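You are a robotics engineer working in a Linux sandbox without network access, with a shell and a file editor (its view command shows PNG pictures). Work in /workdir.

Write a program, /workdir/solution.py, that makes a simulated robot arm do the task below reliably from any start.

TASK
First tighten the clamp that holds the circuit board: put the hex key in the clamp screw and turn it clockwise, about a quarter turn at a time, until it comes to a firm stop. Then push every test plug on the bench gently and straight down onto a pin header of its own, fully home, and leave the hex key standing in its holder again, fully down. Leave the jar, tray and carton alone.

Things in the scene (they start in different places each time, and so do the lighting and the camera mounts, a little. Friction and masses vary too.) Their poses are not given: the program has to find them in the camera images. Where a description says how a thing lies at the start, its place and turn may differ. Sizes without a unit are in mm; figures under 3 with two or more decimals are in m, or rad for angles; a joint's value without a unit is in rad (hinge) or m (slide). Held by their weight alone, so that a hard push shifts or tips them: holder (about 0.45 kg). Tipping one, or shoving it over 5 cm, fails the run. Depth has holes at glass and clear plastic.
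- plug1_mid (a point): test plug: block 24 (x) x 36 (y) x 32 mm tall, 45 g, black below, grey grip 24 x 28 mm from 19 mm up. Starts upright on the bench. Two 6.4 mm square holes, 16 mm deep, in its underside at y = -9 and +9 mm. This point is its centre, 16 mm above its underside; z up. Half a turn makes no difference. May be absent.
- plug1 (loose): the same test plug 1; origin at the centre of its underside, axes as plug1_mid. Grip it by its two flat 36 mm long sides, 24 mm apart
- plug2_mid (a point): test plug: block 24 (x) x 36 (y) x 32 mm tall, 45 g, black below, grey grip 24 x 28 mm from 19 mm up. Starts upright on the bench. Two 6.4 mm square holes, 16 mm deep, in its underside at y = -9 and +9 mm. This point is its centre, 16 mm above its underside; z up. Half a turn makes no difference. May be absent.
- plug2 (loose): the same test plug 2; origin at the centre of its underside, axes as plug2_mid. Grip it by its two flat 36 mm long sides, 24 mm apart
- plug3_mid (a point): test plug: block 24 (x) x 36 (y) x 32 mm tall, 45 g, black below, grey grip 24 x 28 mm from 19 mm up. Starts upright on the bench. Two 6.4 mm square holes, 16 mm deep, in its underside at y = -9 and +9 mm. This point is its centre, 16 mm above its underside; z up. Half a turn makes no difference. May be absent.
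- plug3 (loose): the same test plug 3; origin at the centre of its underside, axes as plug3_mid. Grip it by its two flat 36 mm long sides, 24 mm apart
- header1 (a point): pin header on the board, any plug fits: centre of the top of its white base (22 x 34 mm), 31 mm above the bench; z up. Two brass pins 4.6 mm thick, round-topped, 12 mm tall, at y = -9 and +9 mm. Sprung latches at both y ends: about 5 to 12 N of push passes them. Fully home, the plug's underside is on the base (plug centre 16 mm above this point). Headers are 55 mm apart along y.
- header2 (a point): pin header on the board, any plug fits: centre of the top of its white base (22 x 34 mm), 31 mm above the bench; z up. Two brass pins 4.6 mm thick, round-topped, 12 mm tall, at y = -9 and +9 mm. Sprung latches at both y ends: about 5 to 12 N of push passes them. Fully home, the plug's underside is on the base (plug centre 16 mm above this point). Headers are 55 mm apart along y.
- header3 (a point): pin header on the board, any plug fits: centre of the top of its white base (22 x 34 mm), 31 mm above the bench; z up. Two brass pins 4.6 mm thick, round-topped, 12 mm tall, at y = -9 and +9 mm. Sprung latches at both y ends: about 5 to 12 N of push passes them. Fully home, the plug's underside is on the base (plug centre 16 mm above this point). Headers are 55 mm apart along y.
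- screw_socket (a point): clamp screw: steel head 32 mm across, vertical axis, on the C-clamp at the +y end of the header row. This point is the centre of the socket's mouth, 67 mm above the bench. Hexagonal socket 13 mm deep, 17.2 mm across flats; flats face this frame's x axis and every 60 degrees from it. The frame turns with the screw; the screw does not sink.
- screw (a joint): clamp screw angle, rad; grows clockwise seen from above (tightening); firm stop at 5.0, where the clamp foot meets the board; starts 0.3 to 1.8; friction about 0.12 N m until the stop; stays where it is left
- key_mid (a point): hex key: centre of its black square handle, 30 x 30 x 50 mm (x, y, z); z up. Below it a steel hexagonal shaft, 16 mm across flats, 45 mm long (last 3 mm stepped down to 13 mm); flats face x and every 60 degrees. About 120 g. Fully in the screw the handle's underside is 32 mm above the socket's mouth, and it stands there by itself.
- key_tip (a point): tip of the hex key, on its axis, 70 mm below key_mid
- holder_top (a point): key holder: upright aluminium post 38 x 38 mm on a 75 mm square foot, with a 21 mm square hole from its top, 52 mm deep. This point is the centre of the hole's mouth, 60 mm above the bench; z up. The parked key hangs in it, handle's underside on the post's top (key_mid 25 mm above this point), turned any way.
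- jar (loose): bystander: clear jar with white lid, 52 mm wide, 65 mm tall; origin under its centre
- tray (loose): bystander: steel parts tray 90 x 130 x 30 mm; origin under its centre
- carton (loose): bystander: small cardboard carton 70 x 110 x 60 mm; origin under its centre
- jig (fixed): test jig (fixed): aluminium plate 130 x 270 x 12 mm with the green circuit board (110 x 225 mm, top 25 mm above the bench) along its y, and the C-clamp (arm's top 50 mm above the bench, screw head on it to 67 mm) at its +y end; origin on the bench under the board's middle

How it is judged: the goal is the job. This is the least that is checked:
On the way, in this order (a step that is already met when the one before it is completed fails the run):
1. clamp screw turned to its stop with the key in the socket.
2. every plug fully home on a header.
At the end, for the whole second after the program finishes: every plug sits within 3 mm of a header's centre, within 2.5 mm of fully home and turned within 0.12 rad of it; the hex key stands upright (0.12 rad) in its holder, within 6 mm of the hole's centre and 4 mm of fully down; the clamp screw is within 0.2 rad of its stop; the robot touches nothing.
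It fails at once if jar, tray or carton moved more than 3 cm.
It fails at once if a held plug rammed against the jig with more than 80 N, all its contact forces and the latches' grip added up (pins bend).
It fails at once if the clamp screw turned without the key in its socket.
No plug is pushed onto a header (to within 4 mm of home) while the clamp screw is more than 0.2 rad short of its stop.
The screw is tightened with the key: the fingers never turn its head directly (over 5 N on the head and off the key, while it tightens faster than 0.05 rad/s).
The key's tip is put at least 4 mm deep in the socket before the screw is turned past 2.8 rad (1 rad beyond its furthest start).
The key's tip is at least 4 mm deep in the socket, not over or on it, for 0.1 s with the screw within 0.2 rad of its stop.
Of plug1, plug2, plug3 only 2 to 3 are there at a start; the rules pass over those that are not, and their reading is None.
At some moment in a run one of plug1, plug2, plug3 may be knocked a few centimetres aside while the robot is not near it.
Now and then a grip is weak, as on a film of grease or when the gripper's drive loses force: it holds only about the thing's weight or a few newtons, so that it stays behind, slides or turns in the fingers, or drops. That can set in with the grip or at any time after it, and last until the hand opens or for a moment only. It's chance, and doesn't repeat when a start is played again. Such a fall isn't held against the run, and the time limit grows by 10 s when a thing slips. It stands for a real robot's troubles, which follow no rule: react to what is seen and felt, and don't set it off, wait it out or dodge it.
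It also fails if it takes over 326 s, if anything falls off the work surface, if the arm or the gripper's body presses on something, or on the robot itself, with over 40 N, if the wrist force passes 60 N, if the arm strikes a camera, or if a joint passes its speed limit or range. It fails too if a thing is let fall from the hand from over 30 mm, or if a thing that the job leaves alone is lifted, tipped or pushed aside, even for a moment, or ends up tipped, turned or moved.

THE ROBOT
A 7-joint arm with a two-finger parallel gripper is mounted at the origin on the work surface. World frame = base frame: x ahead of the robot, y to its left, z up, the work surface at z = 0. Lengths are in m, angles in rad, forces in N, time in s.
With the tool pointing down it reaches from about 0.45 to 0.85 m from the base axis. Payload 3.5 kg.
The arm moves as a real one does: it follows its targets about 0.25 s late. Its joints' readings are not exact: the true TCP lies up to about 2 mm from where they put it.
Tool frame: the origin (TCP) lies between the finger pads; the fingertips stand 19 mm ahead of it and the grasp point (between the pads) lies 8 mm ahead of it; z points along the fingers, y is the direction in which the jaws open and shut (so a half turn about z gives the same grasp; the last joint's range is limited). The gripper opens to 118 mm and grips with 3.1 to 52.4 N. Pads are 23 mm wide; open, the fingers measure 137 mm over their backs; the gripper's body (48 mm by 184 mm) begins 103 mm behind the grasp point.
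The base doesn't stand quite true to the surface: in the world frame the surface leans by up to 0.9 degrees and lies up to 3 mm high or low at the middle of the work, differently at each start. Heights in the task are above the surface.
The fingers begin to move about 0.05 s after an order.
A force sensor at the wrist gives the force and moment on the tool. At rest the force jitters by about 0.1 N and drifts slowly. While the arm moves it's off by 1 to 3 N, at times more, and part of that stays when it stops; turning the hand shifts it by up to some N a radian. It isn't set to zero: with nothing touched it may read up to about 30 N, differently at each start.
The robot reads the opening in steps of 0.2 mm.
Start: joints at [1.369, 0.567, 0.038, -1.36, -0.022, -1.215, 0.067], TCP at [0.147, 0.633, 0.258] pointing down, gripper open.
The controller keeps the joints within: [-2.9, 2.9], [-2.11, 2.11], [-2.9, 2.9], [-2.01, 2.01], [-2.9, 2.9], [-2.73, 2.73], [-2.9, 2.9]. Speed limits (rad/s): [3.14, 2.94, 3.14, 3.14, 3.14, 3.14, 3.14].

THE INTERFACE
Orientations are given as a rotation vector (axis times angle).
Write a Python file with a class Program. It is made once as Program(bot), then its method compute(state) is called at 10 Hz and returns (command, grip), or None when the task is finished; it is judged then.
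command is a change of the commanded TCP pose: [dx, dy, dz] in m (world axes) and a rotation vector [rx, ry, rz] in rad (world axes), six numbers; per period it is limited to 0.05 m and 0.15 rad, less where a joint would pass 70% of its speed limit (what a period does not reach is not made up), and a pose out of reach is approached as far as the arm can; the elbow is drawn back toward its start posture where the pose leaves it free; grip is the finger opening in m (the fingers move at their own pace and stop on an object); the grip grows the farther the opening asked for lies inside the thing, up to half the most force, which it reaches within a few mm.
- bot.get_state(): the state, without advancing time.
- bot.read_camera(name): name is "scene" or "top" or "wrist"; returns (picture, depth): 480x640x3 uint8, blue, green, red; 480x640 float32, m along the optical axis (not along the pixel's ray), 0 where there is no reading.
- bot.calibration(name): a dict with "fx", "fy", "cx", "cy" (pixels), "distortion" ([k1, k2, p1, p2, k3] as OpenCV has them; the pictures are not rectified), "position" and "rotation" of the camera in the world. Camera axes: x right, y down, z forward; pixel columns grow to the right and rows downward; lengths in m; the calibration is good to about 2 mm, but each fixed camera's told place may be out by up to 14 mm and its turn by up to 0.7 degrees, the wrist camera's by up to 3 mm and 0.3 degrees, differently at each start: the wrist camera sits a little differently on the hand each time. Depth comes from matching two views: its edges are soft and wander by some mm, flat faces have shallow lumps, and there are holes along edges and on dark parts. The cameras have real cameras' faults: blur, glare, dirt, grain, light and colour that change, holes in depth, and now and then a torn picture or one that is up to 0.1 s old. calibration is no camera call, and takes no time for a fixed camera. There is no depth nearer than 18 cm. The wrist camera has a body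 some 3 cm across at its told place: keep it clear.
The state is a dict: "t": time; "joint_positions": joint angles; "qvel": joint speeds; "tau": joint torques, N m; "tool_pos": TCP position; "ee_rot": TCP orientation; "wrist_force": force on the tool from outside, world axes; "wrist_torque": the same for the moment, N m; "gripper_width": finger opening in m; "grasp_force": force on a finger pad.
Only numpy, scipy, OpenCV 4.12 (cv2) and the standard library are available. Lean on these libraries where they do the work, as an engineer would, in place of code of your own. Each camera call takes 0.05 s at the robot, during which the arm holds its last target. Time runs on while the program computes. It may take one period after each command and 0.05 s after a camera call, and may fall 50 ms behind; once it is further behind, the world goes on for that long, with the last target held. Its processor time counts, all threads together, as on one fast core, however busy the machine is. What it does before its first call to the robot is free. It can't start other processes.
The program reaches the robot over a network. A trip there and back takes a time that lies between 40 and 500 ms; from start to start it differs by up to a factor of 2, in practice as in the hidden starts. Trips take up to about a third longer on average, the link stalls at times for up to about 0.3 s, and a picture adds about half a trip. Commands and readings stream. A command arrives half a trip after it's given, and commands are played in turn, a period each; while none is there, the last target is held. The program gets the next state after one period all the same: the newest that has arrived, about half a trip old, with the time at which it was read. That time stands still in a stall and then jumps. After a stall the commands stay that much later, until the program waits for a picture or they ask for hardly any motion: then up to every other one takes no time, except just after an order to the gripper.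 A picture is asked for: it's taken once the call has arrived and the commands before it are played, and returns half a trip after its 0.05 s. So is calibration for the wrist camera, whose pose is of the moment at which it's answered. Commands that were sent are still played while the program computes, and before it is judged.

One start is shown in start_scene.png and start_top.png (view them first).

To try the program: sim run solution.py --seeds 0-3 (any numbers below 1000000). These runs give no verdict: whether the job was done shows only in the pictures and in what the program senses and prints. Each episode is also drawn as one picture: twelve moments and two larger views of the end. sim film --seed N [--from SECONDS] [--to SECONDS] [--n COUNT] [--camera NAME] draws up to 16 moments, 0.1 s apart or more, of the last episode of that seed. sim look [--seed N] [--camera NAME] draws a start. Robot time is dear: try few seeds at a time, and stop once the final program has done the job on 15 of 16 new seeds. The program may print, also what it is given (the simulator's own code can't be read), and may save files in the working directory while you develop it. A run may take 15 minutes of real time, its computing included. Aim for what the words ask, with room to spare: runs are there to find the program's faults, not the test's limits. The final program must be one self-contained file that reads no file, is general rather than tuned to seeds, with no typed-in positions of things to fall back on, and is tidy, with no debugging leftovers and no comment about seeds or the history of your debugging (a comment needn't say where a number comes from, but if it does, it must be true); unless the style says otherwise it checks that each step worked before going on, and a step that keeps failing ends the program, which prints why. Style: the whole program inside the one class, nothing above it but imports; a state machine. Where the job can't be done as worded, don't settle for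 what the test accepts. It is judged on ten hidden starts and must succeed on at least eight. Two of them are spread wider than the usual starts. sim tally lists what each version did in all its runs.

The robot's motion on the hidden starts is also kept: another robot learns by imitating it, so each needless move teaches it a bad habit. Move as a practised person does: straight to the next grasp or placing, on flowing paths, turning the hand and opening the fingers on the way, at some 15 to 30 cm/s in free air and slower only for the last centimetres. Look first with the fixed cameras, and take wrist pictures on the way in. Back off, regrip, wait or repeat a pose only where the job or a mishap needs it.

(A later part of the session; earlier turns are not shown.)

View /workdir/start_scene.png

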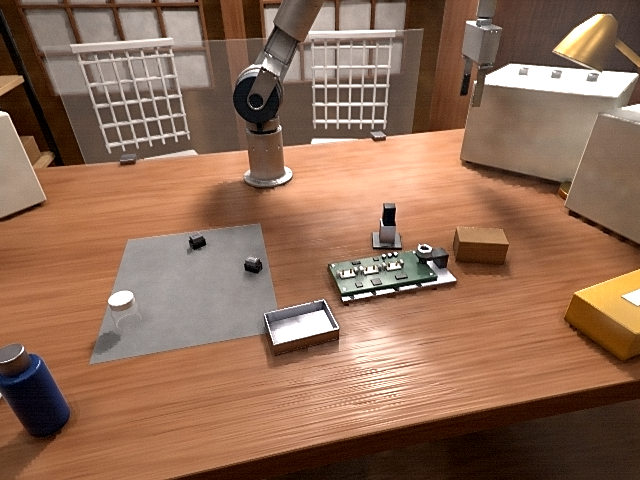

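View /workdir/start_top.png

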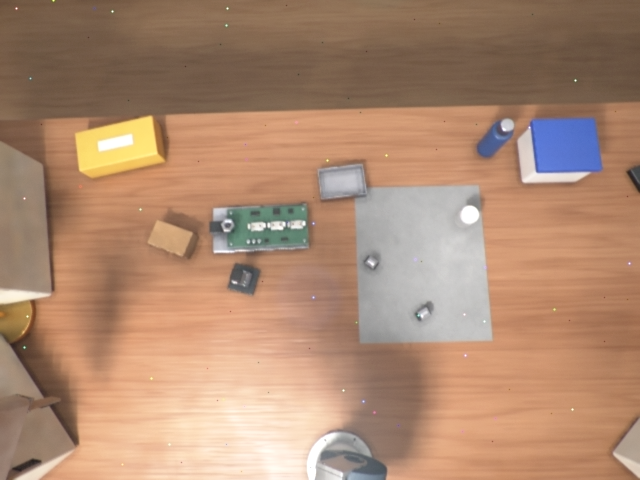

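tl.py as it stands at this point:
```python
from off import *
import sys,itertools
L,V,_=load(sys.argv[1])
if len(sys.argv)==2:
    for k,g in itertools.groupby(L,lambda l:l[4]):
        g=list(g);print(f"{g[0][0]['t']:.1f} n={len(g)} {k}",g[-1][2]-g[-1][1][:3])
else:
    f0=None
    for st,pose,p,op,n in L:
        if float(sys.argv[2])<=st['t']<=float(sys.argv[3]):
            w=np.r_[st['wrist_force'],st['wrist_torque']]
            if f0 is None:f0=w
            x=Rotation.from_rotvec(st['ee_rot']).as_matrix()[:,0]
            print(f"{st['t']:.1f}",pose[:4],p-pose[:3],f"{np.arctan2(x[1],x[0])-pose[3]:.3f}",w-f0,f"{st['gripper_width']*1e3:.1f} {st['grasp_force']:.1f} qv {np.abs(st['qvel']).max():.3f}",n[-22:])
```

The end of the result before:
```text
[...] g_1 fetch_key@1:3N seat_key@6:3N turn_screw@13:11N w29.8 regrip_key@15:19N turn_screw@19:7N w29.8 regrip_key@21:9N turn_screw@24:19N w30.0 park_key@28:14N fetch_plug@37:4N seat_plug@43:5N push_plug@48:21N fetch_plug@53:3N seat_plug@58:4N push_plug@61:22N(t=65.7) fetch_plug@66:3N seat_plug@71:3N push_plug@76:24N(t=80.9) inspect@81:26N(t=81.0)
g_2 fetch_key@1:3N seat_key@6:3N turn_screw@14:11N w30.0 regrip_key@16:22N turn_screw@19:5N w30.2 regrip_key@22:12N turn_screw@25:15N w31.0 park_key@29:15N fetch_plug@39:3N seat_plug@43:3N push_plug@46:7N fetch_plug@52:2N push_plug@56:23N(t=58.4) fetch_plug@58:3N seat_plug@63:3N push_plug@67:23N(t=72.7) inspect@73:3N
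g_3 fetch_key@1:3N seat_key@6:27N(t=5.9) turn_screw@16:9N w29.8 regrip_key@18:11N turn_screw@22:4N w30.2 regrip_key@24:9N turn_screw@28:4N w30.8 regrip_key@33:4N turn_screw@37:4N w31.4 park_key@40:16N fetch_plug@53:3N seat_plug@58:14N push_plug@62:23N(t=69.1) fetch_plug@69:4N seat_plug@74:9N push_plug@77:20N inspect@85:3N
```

```bash
cd /workdir && cat tl.py; python3 tl.py g_0 71.5 79.5; python3 tl.py g_0 56.5 64.5;  python3 tl.py g_3 4.8 7
```

```text
from off import *
import sys,itertools
L,V,_=load(sys.argv[1])
if len(sys.argv)==2:
    for k,g in itertools.groupby(L,lambda l:l[4]):
        g=list(g);print(f"{g[0][0]['t']:.1f} n={len(g)} {k}",g[-1][2]-g[-1][1][:3])
else:
    f0=None
    for st,pose,p,op,n in L:
        if float(sys.argv[2])<=st['t']<=float(sys.argv[3]):
            w=np.r_[st['wrist_force'],st['wrist_torque']]
            if f0 is None:f0=w
            x=Rotation.from_rotvec(st['ee_rot']).as_matrix()[:,0]
            print(f"{st['t']:.1f}",pose[:4],p-pose[:3],f"{np.arctan2(x[1],x[0])-pose[3]:.3f}",w-f0,f"{st['gripper_width']*1e3:.1f} {st['grasp_force']:.1f} qv {np.abs(st['qvel']).max():.3f}",n[-22:])
71.5 [472.65  25.4   87.94   1.44] [ -1.9  -10.55   2.54] -0.001 [0. 0. 0. 0. 0. 0.] 23.8 26.2 qv 0.002 seat_plug/glide
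71.6 [474.23  35.98  85.39   1.45] [ -3.46 -21.09   5.11] -0.002 [-0.02  0.06  0.06  0.   -0.    0.01] 23.8 26.2 qv 0.002 seat_plug/glide
71.7 [475.33  44.57  82.65   1.45] [ -4.57 -29.66   7.85] -0.003 [ 0.21  0.09 -0.01 -0.01  0.    0.  ] 23.8 26.2 qv 0.002 seat_plug/glide
71.8 [475.91  49.64  79.6    1.45] [ -5.09 -34.1   10.89] -0.002 [-0.11  0.06 -0.25 -0.01  0.    0.01] 23.8 26.2 qv 0.028 seat_plug/glide
71.9 [476.07  51.15  77.08   1.45] [ -5.08 -33.39  13.41] -0.002 [ 0.11 -0.38 -0.35 -0.01  0.    0.01] 23.8 26.2 qv 0.082 seat_plug/glide
72.0 [476.07  51.15  75.59   1.45] [ -4.89 -27.89  14.54] -0.003 [-0.03  0.33  0.79 -0.02  0.    0.  ] 23.8 26.2 qv 0.138 seat_plug/glide
72.1 [476.07  51.15  75.26   1.45] [ -5.54 -20.78  12.14] -0.003 [-0.12  0.06 -0.43 -0.    0.06  0.02] 23.8 26.2 qv 0.160 seat_plug/glide
72.2 [476.07  51.15  75.26   1.45] [ -4.12 -14.06   9.3 ] -0.003 [ 0.47  0.65  0.26  0.   -0.    0.  ] 23.8 26.2 qv 0.139 seat_plug/line_up
72.3 [476.07  51.15  75.26   1.45] [-2.33 -8.27  6.38] -0.002 [-0.12  1.04 -0.01  0.02 -0.01  0.01] 23.8 26.2 qv 0.093 seat_plug/line_up
72.4 [476.07  51.15  75.26   1.45] [-1.36 -4.43  3.62] -0.002 [ 0.09  0.38 -0.26  0.01 -0.01  0.01] 23.8 26.2 qv 0.050 seat_plug/line_up
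72.5 [476.07  51.15  75.26   1.45] [-0.9  -2.67  1.99] -0.002 [ 0.24  0.19  0.25  0.01 -0.    0.01] 23.8 26.2 qv 0.031 seat_plug/line_up
72.6 [476.07  51.15  75.26   1.45] [-0.5  -1.73  0.96] -0.002 [ 0.51  0.01 -0.3  -0.   -0.01  0.  ] 23.8 26.2 qv 0.015 seat_plug/line_up
72.7 [476.07  51.15  75.26   1.45] [-0.25 -1.28  0.58] -0.002 [ 0.02  0.16 -0.06 -0.   -0.01  0.  ] 23.8 26.2 qv 0.006 seat_plug/line_up
72.8 [476.07  51.15  75.26   1.45] [-0.15 -0.93  0.37] -0.001 [0.02 0.36 0.07 0.01 0.   0.01] 23.8 26.2 qv 0.014 seat_plug/line_up
72.9 [476.07  51.15  74.56   1.45] [-0.06 -0.26  0.9 ] -0.000 [ 0.1   0.34  0.51  0.   -0.    0.  ] 23.8 26.2 qv 0.005 push_plug/press
73.0 [476.07  51.15  73.86   1.45] [-0.05 -0.1   1.54] -0.000 [ 0.15  0.16  0.27 -0.   -0.01  0.  ] 23.8 26.2 qv 0.001 push_plug/press
73.1 [476.07  51.15  73.16   1.45] [-0.06 -0.09  2.19] -0.000 [ 0.27  0.05  0.06  0.02 -0.01  0.01] 23.8 26.2 qv 0.001 push_plug/press
73.2 [476.07  51.15  73.14   1.45] [-0.05 -0.09  2.2 ] -0.000 [ 0.3  -0.11  0.35  0.01 -0.    0.  ] 23.8 26.2 qv 0.001 push_plug/press
73.3 [476.07  51.15  73.03   1.45] [-0.    0.03  2.2 ] -0.000 [ 0.09  0.02  0.28  0.   -0.    0.02] 23.8 26.2 qv 0.005 push_plug/press
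73.4 [476.07  51.15  72.71   1.45] [0.05 0.2  2.2 ] -0.000 [ 0.42  0.11  0.43 -0.01  0.    0.01] 23.8 26.2 qv 0.010 push_plug/press
73.5 [476.07  51.15  72.02   1.45] [0.1  0.56 2.2 ] -0.001 [ 0.25  0.22  0.66  0.   -0.    0.01] 23.8 26.2 qv 0.013 push_plug/press
73.6 [476.07  51.15  71.46   1.45] [0.15 0.85 2.2 ] -0.000 [ 0.4   0.24  0.07  0.01 -0.    0.01] 23.8 26.2 qv 0.013 push_plug/press
73.7 [476.07  51.15  71.08   1.45] [0.2  1.04 2.2 ] 0.001 [ 0.34  0.36 -0.05  0.    0.01  0.01] 23.8 26.2 qv 0.008 push_plug/press
73.8 [476.07  51.15  70.87   1.45] [0.24 1.15 2.2 ] 0.001 [ 0.46  0.34  0.03 -0.    0.    0.  ] 23.8 26.2 qv 0.007 push_plug/press
73.9 [476.07  51.15  70.62   1.45] [0.33 1.32 2.2 ] 0.002 [ 0.2   0.16  0.07 -0.   -0.01  0.02] 23.8 26.2 qv 0.009 push_plug/press
74.0 [476.07  51.15  70.08   1.45] [0.36 1.62 2.2 ] 0.002 [ 0.11  0.05  0.34 -0.01  0.01 -0.  ] 23.8 26.2 qv 0.011 push_plug/press
74.1 [476.07  51.15  69.57   1.45] [0.44 1.88 2.2 ] 0.003 [-0.07  0.52  0.05  0.01  0.01  0.  ] 23.8 26.2 qv 0.011 push_plug/press
74.2 [476.07  51.15  69.24   1.45] [0.45 1.16 2.2 ] 0.002 [ 0.27  0.14  0.15 -0.01  0.   -0.01] 23.8 26.2 qv 0.020 push_plug/press
74.3 [476.07  51.15  69.04   1.45] [0.54 0.6  2.2 ] 0.001 [ 0.07  0.56 -0.01 -0.   -0.    0.  ] 23.8 26.2 qv 0.009 push_plug/press
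74.4 [476.07  51.15  68.78   1.45] [0.59 0.42 2.2 ] 0.000 [ 0.2   0.66  0.04  0.    0.   -0.  ] 23.8 26.2 qv 0.009 push_plug/press
74.5 [476.07  51.15  68.4    1.45] [0.7 0.3 2.2] 0.000 [0.14 0.64 0.51 0.   0.01 0.01] 23.8 26.2 qv 0.009 push_plug/press
74.6 [476.07  51.15  67.98   1.45] [0.75 0.25 2.2 ] 0.000 [-0.09  0.47  0.12 -0.   -0.    0.  ] 23.8 26.2 qv 0.009 push_plug/press
74.7 [476.07  51.15  67.6    1.45] [0.77 0.2  2.2 ] 0.000 [ 0.08  0.32  0.29  0.   -0.    0.  ] 23.8 26.2 qv 0.007 push_plug/press
74.8 [476.07  51.15  67.33   1.45] [0.81 0.19 2.2 ] 0.000 [0.11 0.27 0.48 0.01 0.02 0.01] 23.8 26.2 qv 0.006 push_plug/press
74.9 [476.07  51.15  67.11   1.45] [0.87 0.2  2.2 ] 0.000 [-0.2   0.38  0.29 -0.01 -0.01  0.01] 23.8 26.2 qv 0.007 push_plug/press
75.0 [476.07  51.15  66.78   1.45] [0.92 0.21 2.2 ] 0.000 [ 0.02  0.55  0.5  -0.01  0.    0.01] 23.8 26.2 qv 0.008 push_plug/press
75.1 [476.07  51.15  66.38   1.45] [0.94 0.21 2.2 ] 0.000 [-0.48  0.21  0.34 -0.   -0.    0.01] 23.8 26.2 qv 0.009 push_plug/press
75.2 [476.07  51.15  66.11   1.45] [1.01 0.18 2.2 ] 0.000 [-0.17  0.29  0.49 -0.01 -0.01  0.01] 23.8 26.2 qv 0.008 push_plug/press
75.3 [476.07  51.15  65.82   1.45] [1.06 0.07 2.2 ] 0.000 [ 0.02 -0.16  0.77 -0.09  0.02  0.02] 23.8 26.2 qv 0.006 push_plug/press
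75.4 [476.07  51.15  65.55   1.45] [ 1.03 -0.03  2.2 ] -0.000 [-0.17 -0.69  1.69 -0.19  0.06  0.01] 23.8 26.2 qv 0.006 push_plug/press
75.5 [476.07  51.15  65.23   1.45] [ 1.01 -0.18  2.2 ] -0.000 [ 0.61 -0.69  5.   -0.17 -0.13  0.  ] 23.8 26.2 qv 0.019 push_plug/press
75.6 [476.07  51.15  64.99   1.45] [ 0.92 -0.13  2.2 ] -0.000 [ 0.53 -0.25  6.53 -0.1  -0.13  0.01] 23.8 26.2 qv 0.008 push_plug/press
75.7 [476.07  51.15  64.68   1.45] [ 0.89 -0.03  2.2 ] -0.000 [ 0.54 -0.38  6.68 -0.12 -0.11  0.01] 23.8 26.2 qv 0.007 push_plug/press
75.8 [476.07  51.15  64.38   1.45] [ 0.86 -0.01  2.2 ] -0.000 [ 0.47 -0.42  5.87 -0.11 -0.11 -0.01] 23.8 26.2 qv 0.007 push_plug/press
75.9 [476.07  51.15  64.     1.45] [0.79 0.   2.2 ] 0.000 [ 0.7  -0.47  5.04 -0.12 -0.13 -0.  ] 23.8 26.2 qv 0.007 push_plug/press
76.0 [476.07  51.15  63.63   1.45] [ 0.66 -0.01  2.2 ] -0.000 [ 0.85 -0.41  4.5  -0.14 -0.23 -0.  ] 23.8 26.2 qv 0.008 push_plug/press
76.1 [476.07  51.15  63.09   1.45] [ 0.38 -0.    2.2 ] -0.000 [ 1.35 -0.63  3.11 -0.14 -0.3   0.  ] 23.8 26.2 qv 0.008 push_plug/press
76.2 [476.07  51.15  62.73   1.45] [0.2  0.02 2.2 ] -0.000 [ 1.27 -0.34  2.5  -0.13 -0.31 -0.  ] 23.8 26.2 qv 0.007 push_plug/press
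76.3 [476.07  51.15  62.37   1.45] [0.05 0.01 2.2 ] -0.000 [ 1.22 -0.39  2.21 -0.13 -0.27 -0.  ] 23.8 26.2 qv 0.008 push_plug/press
76.4 [476.07  51.15  62.01   1.45] [-0.12  0.04  2.2 ] -0.000 [ 0.56 -0.27  2.38 -0.11 -0.22 -0.  ] 23.8 26.2 qv 0.008 push_plug/press
76.5 [476.07  51.15  61.63   1.45] [-0.22  0.03  2.2 ] -0.000 [ 0.59 -0.11  2.53 -0.08 -0.14  0.01] 23.8 26.2 qv 0.009 push_plug/press
76.6 [476.07  51.15  61.36   1.45] [-0.27  0.04  2.2 ] -0.000 [ 0.41 -0.4   2.61 -0.07 -0.11  0.01] 23.8 26.2 qv 0.009 push_plug/press
76.7 [476.07  51.15  60.77   1.45] [-0.33  0.03  2.2 ] -0.000 [ 0.19 -0.27  2.63 -0.07 -0.03 -0.01] 23.8 26.2 qv 0.009 push_plug/press
76.8 [476.07  51.15  60.43   1.45] [-0.35  0.05  2.2 ] -0.000 [ 0.04 -0.21  2.44 -0.05  0.    0.01] 23.8 26.2 qv 0.009 push_plug/press
76.9 [476.07  51.15  60.08   1.45] [-0.32  0.    2.2 ] -0.000 [-0.09 -0.04  2.65 -0.04  0.05 -0.  ] 23.8 26.2 qv 0.006 push_plug/press
77.0 [476.07  51.15  59.82   1.45] [-0.29  0.03  2.2 ] -0.000 [-0.29  0.08  2.19 -0.05  0.08  0.  ] 23.8 26.2 qv 0.006 push_plug/press
77.1 [476.07  51.15  59.53   1.45] [-0.29  0.03  2.2 ] -0.000 [-0.27  0.09  2.36 -0.03  0.13  0.  ] 23.8 26.2 qv 0.006 push_plug/press
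77.2 [476.07  51.15  59.22   1.45] [-0.22  0.01  2.2 ] -0.000 [-0.41 -0.22  2.33 -0.03  0.14  0.02] 23.8 26.2 qv 0.010 push_plug/press
77.3 [476.07  51.15  58.76   1.45] [-0.17  0.02  2.2 ] -0.000 [-0.59  0.17  2.45 -0.03  0.13  0.  ] 23.8 26.2 qv 0.009 push_plug/press
77.4 [476.07  51.15  58.41   1.45] [-0.1 -0.   2.2] -0.000 [-0.27  0.07  2.42 -0.04  0.11  0.  ] 23.8 26.2 qv 0.009 push_plug/press
77.5 [476.07  51.15  58.11   1.45] [-0.08 -0.01  2.2 ] -0.000 [-0.29  0.05  2.42 -0.03  0.1  -0.01] 23.8 26.2 qv 0.008 push_plug/press
77.6 [476.07  51.15  57.84   1.45] [-0.03  0.01  2.2 ] -0.000 [-0.06  0.14  2.28 -0.03  0.09  0.  ] 23.8 26.2 qv 0.007 push_plug/press
77.7 [476.07  51.15  57.47   1.45] [-0.    0.01  2.2 ] 0.000 [-0.1   0.11  2.33 -0.04  0.08 -0.  ] 23.8 26.2 qv 0.007 push_plug/press
77.8 [476.07  51.15  57.17   1.45] [ 0.04 -0.    2.2 ] -0.000 [-0.86  0.51  8.02  0.05  0.29  0.01] 23.8 26.2 qv 0.008 push_plug/press
77.9 [476.07  51.15  57.17   1.45] [ 0.04 -0.04  2.2 ] -0.000 [-0.34  0.97 11.72  0.15  0.11  0.01] 23.8 26.2 qv 0.006 push_plug/press
77.9 [476.07  51.15  57.17   1.45] [ 0.04 -0.04  2.2 ] -0.000 [-0.34  0.97 11.72  0.15  0.11  0.01] 23.8 26.2 qv 0.006 push_plug/press
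78.1 [476.07  51.15  60.32   1.45] [ 0.02 -0.01 -1.  ] -0.000 [-2.11  1.86 24.38  0.4   0.53  0.01] 23.8 26.2 qv 0.006 push_plug/release
78.2 [476.07  51.15  60.32   1.45] [ 0.01 -0.03 -1.01] -0.000 [-2.91  2.61 31.1   0.56  0.71  0.01] 23.8 26.2 qv 0.006 push_plug/release/hold
78.3 [476.07  51.15  60.32   1.45] [-0.02 -0.   -1.03] -0.000 [-2.69  2.78 32.94  0.56  0.68 -0.  ] 23.8 26.2 qv 0.004 push_plug/release/hold
78.4 [476.07  51.12  69.32   1.45] [  0.02   0.02 -10.02] 0.000 [-4.02  3.02 37.53  0.65  0.94  0.02] 23.8 26.2 qv 0.005 inspect/travel/glide
78.5 [476.06  51.08  87.32   1.45] [  0.33  -0.02 -29.16] -0.000 [-0.6   0.3   0.68 -0.01  0.04  0.01] 34.1 0.0 qv 0.017 inspect/travel/glide
78.6 [476.05  51.01 114.32   1.45] [  0.23   0.01 -56.43] -0.000 [ 0.01  0.46  0.64  0.   -0.02  0.01] 39.0 0.0 qv 0.001 inspect/travel/glide
78.7 [476.04  50.94 141.32   1.45] [  0.21   0.06 -83.42] -0.000 [-0.02  0.43  0.55 -0.01  0.01  0.  ] 39.8 0.0 qv 0.001 inspect/travel/glide
78.8 [476.03  50.87 166.29   1.45] [  -0.71    0.31 -108.34] -0.000 [ 0.69  0.03  0.26  0.   -0.01 -0.  ] 39.8 0.0 qv 0.084 inspect/travel/glide
78.9 [476.03  50.83 182.26   1.45] [  -3.56    0.11 -121.28] -0.002 [ 0.61 -0.02 -0.2  -0.01 -0.02  0.01] 39.8 0.0 qv 0.187 inspect/travel/glide
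79.0 [476.03  50.81 189.23   1.45] [  -4.63    0.11 -117.46] -0.003 [-0.33  1.95 -0.44 -0.    0.    0.01] 39.8 0.0 qv 0.340 inspect/travel/glide
79.1 [476.03  50.81 189.23   1.45] [  -3.16    0.37 -100.69] -0.002 [ 0.83  0.56 -0.62  0.   -0.01  0.01] 39.8 0.0 qv 0.478 ect/look/resync/settle
79.2 [476.03  50.81 189.23   1.45] [ -2.45   0.64 -80.24] -0.002 [ 0.79  0.7  -0.19 -0.01 -0.01  0.01] 39.8 0.0 qv 0.555 ect/look/resync/settle
79.3 [476.03  50.81 189.23   1.45] [ -1.71   0.85 -52.3 ] -0.001 [ 0.38  0.67  0.93  0.   -0.01  0.  ] 39.8 0.0 qv 0.542 ect/look/resync/settle
79.4 [476.03  50.81 189.23   1.45] [ -1.39   0.89 -32.74] -0.001 [-0.92 -0.61  0.64 -0.    0.   -0.01] 39.8 0.0 qv 0.441 ect/look/resync/settle
79.5 [476.03  50.81 189.23   1.45] [ -1.42   0.85 -18.25] -0.001 [-1.07 -0.23  0.26 -0.01 -0.02  0.01] 39.8 0.0 qv 0.299 ect/look/resync/settle
56.6 [481.69  69.88  90.59   1.47] [ 16.44 -22.3   -3.28] -0.087 [0. 0. 0. 0. 0. 0.] 24.0 26.2 qv 0.456 lug/look/resync/settle
56.7 [481.69  69.88  90.59   1.47] [ 6.58 -7.24 -1.11] -0.032 [-3.39  1.32 -1.82 -0.02  0.03  0.  ] 24.0 26.2 qv 0.315 lug/look/resync/settle
56.8 [481.69  69.88  90.59   1.47] [ 2.55 -1.77 -0.34] -0.010 [-2.92 -0.41 -2.13 -0.03  0.02  0.  ] 24.0 26.2 qv 0.168 seat_plug/look/hold
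57.2 [481.69  69.88  90.59   1.47] [-0.42 -0.34  0.32] -0.000 [-2.78 -0.26 -1.73 -0.06  0.    0.01] 24.0 26.2 qv 0.025 seat_plug/look/hold
57.4 [481.9   73.42  89.76   1.46] [-0.79 -3.83  1.22] 0.002 [-2.78 -0.19 -1.73 -0.06  0.01  0.  ] 24.0 26.2 qv 0.011 seat_plug/glide
57.5 [482.24  80.53  88.1    1.46] [ -1.21 -10.85   2.9 ] 0.007 [-2.74 -0.24 -1.77 -0.07 -0.01 -0.01] 24.0 26.2 qv 0.005 seat_plug/glide
57.5 [482.56  91.23  85.6    1.45] [ -1.57 -21.51   5.41] 0.013 [-2.65 -0.1  -1.74 -0.07 -0.01 -0.  ] 24.0 26.2 qv 0.004 seat_plug/glide
57.7 [482.64  99.92  82.91   1.45] [ -1.72 -30.17   8.13] 0.019 [-2.54 -0.19 -1.69 -0.07 -0.    0.  ] 24.0 26.2 qv 0.013 seat_plug/glide
57.8 [482.61 105.04  79.89   1.44] [ -1.95 -34.67  11.23] 0.022 [-3.29 -0.6  -1.42 -0.09 -0.01  0.  ] 24.0 26.2 qv 0.044 seat_plug/glide
57.9 [482.6  106.56  77.37   1.44] [ -2.8  -33.81  12.83] 0.021 [-3.07 -1.74 -2.03 -0.1   0.02 -0.01] 24.0 26.2 qv 0.097 seat_plug/glide
58.0 [482.6  106.56  75.87   1.44] [ -2.07 -28.15  12.69] 0.017 [-3.86 -0.69 -1.81 -0.08 -0.    0.01] 24.0 26.2 qv 0.161 seat_plug/glide
58.1 [482.6  106.56  75.54   1.44] [ -1.01 -19.99  10.93] 0.013 [-4.25 -0.   -0.81 -0.08 -0.01 -0.  ] 24.0 26.2 qv 0.187 seat_plug/glide
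58.1 [482.6  106.56  75.54   1.44] [ -0.62 -12.55   8.63] 0.009 [-3.37 -0.3  -2.1  -0.05 -0.    0.01] 24.0 26.2 qv 0.165 seat_plug/line_up
58.3 [482.6  106.56  75.54   1.44] [-0.43 -5.94  5.73] 0.006 [-3.73  0.52 -1.41 -0.05 -0.01  0.01] 24.0 26.2 qv 0.109 seat_plug/line_up
58.4 [482.6  106.56  75.54   1.44] [-0.37 -2.62  3.34] 0.004 [-2.72 -0.22 -2.32 -0.06 -0.    0.01] 24.0 26.2 qv 0.062 seat_plug/line_up
58.5 [482.6  106.56  75.54   1.44] [-0.29 -1.3   1.78] 0.002 [-2.84 -0.48 -1.78 -0.07  0.01  0.  ] 24.0 26.2 qv 0.034 seat_plug/line_up
58.6 [482.6  106.56  74.84   1.44] [-0.13 -0.68  1.5 ] 0.001 [-3.38 -0.42 -1.85 -0.06 -0.    0.  ] 24.0 26.2 qv 0.019 push_plug/press
58.6 [482.6  106.56  74.14   1.44] [-0.03 -0.45  1.86] -0.001 [-3.13 -0.55 -1.76 -0.06 -0.01  0.01] 24.0 26.2 qv 0.015 push_plug/press
58.8 [482.6  106.56  73.63   1.44] [ 0.04 -0.27  2.2 ] -0.002 [-3.05 -0.28 -1.8  -0.07  0.01  0.01] 24.0 26.2 qv 0.014 push_plug/press
58.9 [482.6  106.56  73.55   1.44] [ 0.08 -0.18  2.2 ] -0.002 [-3.16 -0.34 -1.98 -0.07 -0.    0.  ] 24.0 26.2 qv 0.018 push_plug/press
59.0 [482.6  106.56  73.37   1.44] [ 0.07 -0.11  2.2 ] -0.001 [-3.52 -0.3  -1.76 -0.06  0.    0.  ] 24.0 26.2 qv 0.018 push_plug/press
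59.1 [482.6  106.56  72.91   1.44] [ 0.06 -0.06  2.2 ] -0.001 [-3.02 -0.24 -1.64 -0.08 -0.01  0.01] 24.0 26.2 qv 0.016 push_plug/press
59.2 [482.6  106.56  72.33   1.44] [ 0.02 -0.05  2.2 ] -0.001 [-3.09 -0.47 -1.57 -0.08  0.01  0.  ] 24.0 26.2 qv 0.016 push_plug/press
59.2 [482.6  106.56  71.88   1.44] [-0.02 -0.04  2.2 ] -0.000 [-3.01 -0.32 -1.66 -0.06  0.01 -0.01] 24.0 26.2 qv 0.014 push_plug/press
59.4 [482.6  106.56  71.56   1.44] [-0.02 -0.03  2.2 ] -0.000 [-2.97 -0.27 -1.67 -0.07  0.    0.01] 24.0 26.2 qv 0.013 push_plug/press
59.5 [482.6  106.56  71.3    1.44] [0.01 0.   2.2 ] -0.000 [-2.99  0.03 -1.92 -0.07  0.    0.01] 24.0 26.2 qv 0.012 push_plug/press
59.6 [482.6  106.56  70.94   1.44] [0.04 0.01 2.2 ] -0.000 [-2.94 -0.04 -1.53 -0.07 -0.   -0.  ] 24.0 26.2 qv 0.013 push_plug/press
59.7 [482.6  106.56  70.45   1.44] [-0.01 -0.01  2.2 ] -0.000 [-3.3  -0.14 -1.44 -0.07 -0.   -0.  ] 24.0 26.2 qv 0.013 push_plug/press
59.7 [482.6  106.56  70.06   1.44] [-0.01 -0.    2.2 ] -0.000 [-3.11 -0.   -1.6  -0.07  0.01  0.01] 24.0 26.2 qv 0.012 push_plug/press
59.9 [482.6  106.56  69.64   1.44] [ 0.   -0.02  2.2 ] -0.000 [-3.02 -0.38 -1.64 -0.07 -0.    0.01] 24.0 26.2 qv 0.011 push_plug/press
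60.0 [482.6  106.56  69.33   1.44] [0.04 0.02 2.2 ] -0.000 [-2.87 -0.14 -1.89 -0.07  0.    0.  ] 24.0 26.2 qv 0.010 push_plug/press
60.1 [482.6  106.56  68.95   1.44] [ 0.01 -0.    2.2 ] -0.000 [-3.07 -0.57 -1.61 -0.08 -0.    0.01] 24.0 26.2 qv 0.011 push_plug/press
60.1 [482.6  106.56  68.6    1.44] [0.03 0.04 2.2 ] 0.000 [-2.96 -0.15 -1.86 -0.06  0.01  0.  ] 24.0 26.2 qv 0.011 push_plug/press
60.2 [482.6  106.56  68.17   1.44] [0.02 0.01 2.2 ] -0.000 [-3.16 -0.37 -1.71 -0.06 -0.    0.  ] 24.0 26.2 qv 0.011 push_plug/press
60.4 [482.6  106.56  67.73   1.44] [0.01 0.01 2.2 ] -0.000 [-3.13 -0.28 -1.77 -0.08 -0.    0.  ] 24.0 26.2 qv 0.010 push_plug/press
60.5 [482.6  106.56  67.36   1.44] [ 0.01 -0.02  2.2 ] -0.000 [-3.02 -0.32 -1.78 -0.07  0.01  0.  ] 24.0 26.2 qv 0.010 push_plug/press
60.6 [482.6  106.56  66.99   1.44] [0.   0.02 2.2 ] -0.000 [-3.09 -0.01 -1.54 -0.07 -0.02  0.01] 24.0 26.2 qv 0.009 push_plug/press
60.6 [482.6  106.56  66.69   1.44] [0.01 0.01 2.2 ] -0.000 [-2.84 -0.3  -1.87 -0.08  0.    0.  ] 24.0 26.2 qv 0.010 push_plug/press
60.8 [482.6  106.56  66.22   1.44] [-0.01  0.01  2.2 ] 0.000 [-3.2  -0.61 -1.4  -0.11  0.    0.01] 24.0 26.2 qv 0.009 push_plug/press
60.9 [482.6  106.56  65.94   1.44] [ 0.07 -0.06  2.2 ] -0.000 [-3.19 -0.24  1.2  -0.08  0.04  0.01] 24.0 26.2 qv 0.008 push_plug/press
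61.0 [482.6  106.56  65.68   1.44] [ 0.07 -0.09  2.2 ] -0.000 [-3.46  0.    4.26 -0.06  0.1  -0.  ] 24.0 26.2 qv 0.009 push_plug/press
61.1 [482.6  106.56  65.41   1.44] [ 0.13 -0.1   2.2 ] -0.000 [-3.35 -0.23  5.46 -0.05  0.11 -0.01] 24.0 26.2 qv 0.009 push_plug/press
61.2 [482.6  106.56  65.04   1.44] [ 0.14 -0.1   2.2 ] -0.000 [-3.39 -0.32  4.39 -0.07  0.06 -0.01] 24.0 26.2 qv 0.010 push_plug/press
61.3 [482.6  106.56  64.62   1.44] [ 0.2  -0.09  2.2 ] -0.000 [-3.08 -0.28  3.59 -0.09  0.02 -0.01] 24.0 26.2 qv 0.009 push_plug/press
61.4 [482.6  106.56  64.23   1.44] [ 0.19 -0.06  2.2 ] -0.000 [-2.81 -0.37  2.77 -0.11 -0.   -0.01] 24.0 26.2 qv 0.009 push_plug/press
61.5 [482.6  106.56  63.86   1.44] [ 0.2  -0.03  2.2 ] -0.000 [-2.74 -0.5   1.55 -0.11 -0.05 -0.  ] 24.0 26.2 qv 0.009 push_plug/press
61.6 [482.6  106.56  63.44   1.44] [ 0.17 -0.02  2.2 ] -0.000 [-2.54 -0.69  1.5  -0.12 -0.08 -0.02] 24.0 26.2 qv 0.007 push_plug/press
61.7 [482.6  106.56  63.07   1.44] [0.13 0.   2.2 ] -0.000 [-2.63 -0.61  0.79 -0.13 -0.05 -0.01] 24.0 26.2 qv 0.008 push_plug/press
61.8 [482.6  106.56  62.67   1.44] [0.1 0.  2.2] -0.000 [-2.87 -0.68  0.59 -0.14 -0.04 -0.02] 24.0 26.2 qv 0.008 push_plug/press
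61.9 [482.6  106.56  62.31   1.44] [0.1 0.  2.2] -0.000 [-2.73 -0.95  0.63 -0.14  0.01 -0.02] 24.0 26.2 qv 0.008 push_plug/press
62.0 [482.6  106.56  61.94   1.44] [0.11 0.06 2.2 ] -0.000 [-2.97 -0.64  0.47 -0.15  0.05 -0.01] 24.0 26.2 qv 0.008 push_plug/press
62.1 [482.6  106.56  61.56   1.44] [0.13 0.09 2.2 ] -0.000 [-3.26 -0.89  0.17 -0.15  0.07 -0.01] 24.0 26.2 qv 0.008 push_plug/press
62.2 [482.6  106.56  61.21   1.44] [0.2  0.08 2.2 ] -0.000 [-3.53 -0.95  0.64 -0.14  0.1  -0.01] 24.0 26.2 qv 0.010 push_plug/press
62.3 [482.6  106.56  60.86   1.44] [0.24 0.07 2.2 ] -0.000 [-3.27 -0.69  0.31 -0.16  0.1  -0.  ] 24.0 26.2 qv 0.009 push_plug/press
62.4 [482.6  106.56  60.47   1.44] [0.29 0.11 2.2 ] -0.000 [-3.35 -0.93  0.36 -0.17  0.12 -0.  ] 24.0 26.2 qv 0.007 push_plug/press
62.5 [482.6  106.56  60.15   1.44] [0.33 0.08 2.2 ] -0.000 [-3.64 -1.34  0.87 -0.18  0.14 -0.01] 24.0 26.2 qv 0.008 push_plug/press
62.5 [482.6  106.56  59.84   1.44] [0.4  0.09 2.2 ] -0.000 [-3.73 -0.99  1.06 -0.19  0.13 -0.01] 24.0 26.2 qv 0.009 push_plug/press
62.7 [482.6  106.56  59.43   1.44] [0.48 0.14 2.2 ] 0.000 [-3.83 -1.06  0.99 -0.19  0.12 -0.02] 24.0 26.2 qv 0.008 push_plug/press
62.8 [482.6  106.56  59.08   1.44] [0.53 0.13 2.2 ] -0.000 [-3.77 -1.    1.14 -0.22  0.13 -0.  ] 24.0 26.2 qv 0.007 push_plug/press
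62.9 [482.6  106.56  58.77   1.44] [0.58 0.12 2.2 ] -0.000 [-4.02 -1.17  0.78 -0.21  0.14 -0.  ] 24.0 26.2 qv 0.008 push_plug/press
63.0 [482.6  106.56  58.42   1.44] [0.65 0.16 2.2 ] -0.000 [-3.85 -1.01  0.92 -0.24  0.12 -0.02] 24.0 26.2 qv 0.008 push_plug/press
63.1 [482.6  106.56  58.1    1.44] [0.7  0.17 2.2 ] -0.000 [-3.66 -1.04  0.66 -0.25  0.12 -0.01] 24.0 26.2 qv 0.009 push_plug/press
63.2 [482.6  106.56  57.76   1.44] [0.76 0.17 2.2 ] -0.000 [-3.77 -1.22  1.01 -0.26  0.12 -0.01] 24.0 26.2 qv 0.008 push_plug/press
63.3 [482.6  106.56  57.71   1.44] [0.73 0.15 2.2 ] -0.000 [-3.86 -0.69  8.26 -0.1   0.21 -0.01] 24.0 26.2 qv 0.004 push_plug/press
63.4 [482.6  106.56  57.7    1.44] [0.77 0.15 2.2 ] -0.000 [-4.79 -0.58 10.43 -0.11  0.41  0.  ] 24.0 26.2 qv 0.004 push_plug/press
63.5 [482.6  106.56  60.85   1.44] [ 0.73  0.16 -1.  ] 0.000 [-5.94  0.11 20.2   0.08  0.67 -0.01] 24.0 26.2 qv 0.009 push_plug/release
63.5 [482.6  106.56  60.85   1.44] [ 0.76  0.16 -1.  ] 0.000 [-6.32  0.43 24.98  0.16  0.72 -0.01] 24.0 26.2 qv 0.004 push_plug/release/hold
63.6 [482.6  106.56  60.85   1.44] [ 0.75  0.16 -1.  ] -0.000 [-7.05  0.47 28.45  0.2   0.94 -0.01] 24.0 26.2 qv 0.004 push_plug/release/hold
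63.8 [482.6  106.56  66.52   1.44] [ 1.1  0.3 -7.1] -0.000 [-3.43  0.28 -2.17 -0.06 -0.01  0.01] 26.5 0.0 qv 0.077 /look_for/travel/glide
63.9 [482.59 106.54  77.85   1.44] [  1.31   0.36 -19.15] -0.000 [-3.61 -0.52 -1.8  -0.08  0.03  0.01] 37.6 0.0 qv 0.002 /look_for/travel/glide
64.0 [485.8  102.85  91.45   1.43] [ -1.83   4.05 -32.75] 0.009 [-3.29 -0.47 -1.34 -0.06  0.    0.  ] 39.8 0.0 qv 0.001 /look_for/travel/glide
64.0 [494.14  92.88  99.46   1.41] [-10.18  14.01 -40.74] 0.033 [-3.04 -0.21 -1.43 -0.06 -0.01  0.01] 40.0 0.0 qv 0.009 /look_for/travel/glide
64.2 [507.24  76.02 101.86   1.37] [-25.21  30.79 -42.77] 0.073 [-2.98  0.19 -2.26 -0.04 -0.02  0.01] 40.0 0.0 qv 0.083 /look_for/travel/glide
64.2 [521.59  55.58 102.07   1.33] [-41.55  50.58 -39.41] 0.117 [-3.35 -1.09 -2.62 -0.06  0.    0.  ] 40.0 0.0 qv 0.156 /look_for/travel/glide
64.3 [535.1   34.06 102.27   1.28] [-55.18  71.71 -30.84] 0.159 [-3.14  0.39 -1.86 -0.08  0.02  0.01] 40.0 0.0 qv 0.241 /look_for/travel/glide
64.5 [547.71  11.48 102.48   1.24] [-63.68  93.95 -19.44] 0.200 [-3.28  1.35 -0.24 -0.03  0.02  0.01] 40.0 0.0 qv 0.269 /look_for/travel/glide
4.9 [445.66 302.66  94.12   0.23] [ 0.16  0.18 30.9 ] 0.046 [0. 0. 0. 0. 0. 0.] 54.0 0.0 qv 0.238 fetch_key/pick/glide
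5.0 [445.66 302.66  94.12   0.23] [ 1.15  1.23 21.46] 0.023 [-1.21 -0.25  0.24  0.02  0.01 -0.01] 54.0 0.0 qv 0.181 fetch_key/pick/settle
5.1 [445.66 302.66  94.12   0.23] [ 0.64  0.1  12.27] 0.010 [-1.33 -0.45  1.06  0.01  0.03 -0.01] 54.0 0.0 qv 0.134 fetch_key/pick/settle
5.2 [445.66 302.66  94.12   0.23] [ 0.71 -0.59  7.36] 0.004 [-0.59 -0.19  1.23 -0.02  0.   -0.01] 54.0 0.0 qv 0.088 fetch_key/pick/settle
5.3 [445.66 302.66  94.12   0.23] [0.25 0.14 3.87] 0.002 [-0.62  0.26  0.7   0.01  0.01  0.01] 54.0 0.0 qv 0.052 fetch_key/pick/settle
5.4 [445.66 302.66  94.12   0.23] [-0.02  0.65  2.34] 0.000 [-1.16  0.61  1.    0.    0.04 -0.01] 54.0 0.0 qv 0.037 fetch_key/pick/close
5.5 [445.66 302.66  94.82   0.23] [-0.16  0.86  0.92] -0.002 [-0.79  0.47  0.86 -0.    0.03 -0.01] 54.0 0.0 qv 0.032 fetch_key/pick/close
5.6 [445.66 302.66  95.52   0.23] [-0.32  0.99 -0.35] -0.003 [-0.72  0.37  0.76  0.02  0.02 -0.01] 53.0 0.0 qv 0.047 fetch_key/pick/close
5.7 [445.66 302.66  96.22   0.23] [-0.15  0.57 -1.41] -0.002 [-0.89  0.39  0.8  -0.    0.01 -0.01] 37.8 0.0 qv 0.033 fetch_key/pick/close
5.8 [445.66 302.66  99.55   0.23] [-0.09  0.5  -4.96] -0.001 [-4.2   1.14 11.66  0.07  0.72 -0.03] 29.8 26.2 qv 0.026 key/carry/travel/glide
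5.9 [445.66 302.66 106.22   0.23] [  0.05   0.53 -11.67] -0.001 [-7.45  0.72 26.27 -0.02  1.45 -0.01] 29.8 26.2 qv 0.023 key/carry/travel/glide
6.0 [445.66 302.66 116.22   0.23] [  0.21   0.55 -21.66] -0.001 [-7.16  0.23 25.29 -0.06  1.39 -0.01] 29.8 26.2 qv 0.028 key/carry/travel/glide
6.1 [445.66 302.66 126.22   0.23] [  0.44   0.58 -31.6 ] -0.001 [-2.63  0.2   6.86 -0.02  0.41 -0.01] 29.8 26.2 qv 0.028 key/carry/travel/glide
6.2 [445.66 302.66 136.22   0.23] [  0.9    0.59 -40.67] -0.001 [-0.26  0.81 -0.79  0.05 -0.04 -0.02] 29.8 26.2 qv 0.049 key/carry/travel/glide
6.3 [445.66 302.66 146.22   0.23] [ -0.91  -0.85 -45.56] -0.001 [-1.38  1.87 -0.58  0.32  0.05 -0.02] 29.8 26.2 qv 0.155 key/carry/travel/glide
6.4 [450.13 299.2  154.1    0.24] [ -7.11   1.04 -46.5 ] -0.016 [ 0.29  0.98 -2.56  0.08 -0.08 -0.01] 29.8 26.2 qv 0.196 key/carry/travel/glide
6.5 [461.21 290.3  158.8    0.28] [-17.75  10.35 -41.21] -0.052 [-0.96  1.19 -0.75  0.    0.03 -0.01] 29.8 26.2 qv 0.203 key/carry/travel/glide
6.6 [478.6  275.28 160.32   0.33] [-33.88  26.25 -32.29] -0.110 [-0.47  0.49 -1.19  0.02  0.02 -0.01] 29.8 26.2 qv 0.210 key/carry/travel/glide
6.7 [497.59 257.27 160.77   0.4 ] [-52.    44.54 -22.67] -0.172 [-0.92 -0.27 -0.9   0.    0.04 -0.01] 29.8 26.2 qv 0.205 key/carry/travel/glide
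6.8 [515.91 238.11 161.23   0.47] [-66.64  61.22 -13.23] -0.226 [-2.05 -0.08  1.11  0.04  0.06 -0.02] 29.8 26.2 qv 0.229 key/carry/travel/glide
6.9 [533.5  217.81 161.68   0.53] [-77.13  76.12  -7.66] -0.267 [-1.62  1.06 -0.01  0.07  0.07 -0.02] 29.8 26.2 qv 0.458 key/carry/travel/glide
7.0 [550.29 196.41 162.14   0.6 ] [-81.82  87.59  -4.16] -0.291 [-0.1   1.12 -0.77  0.06  0.04  0.01] 29.8 26.2 qv 0.689 key/carry/travel/glide
```

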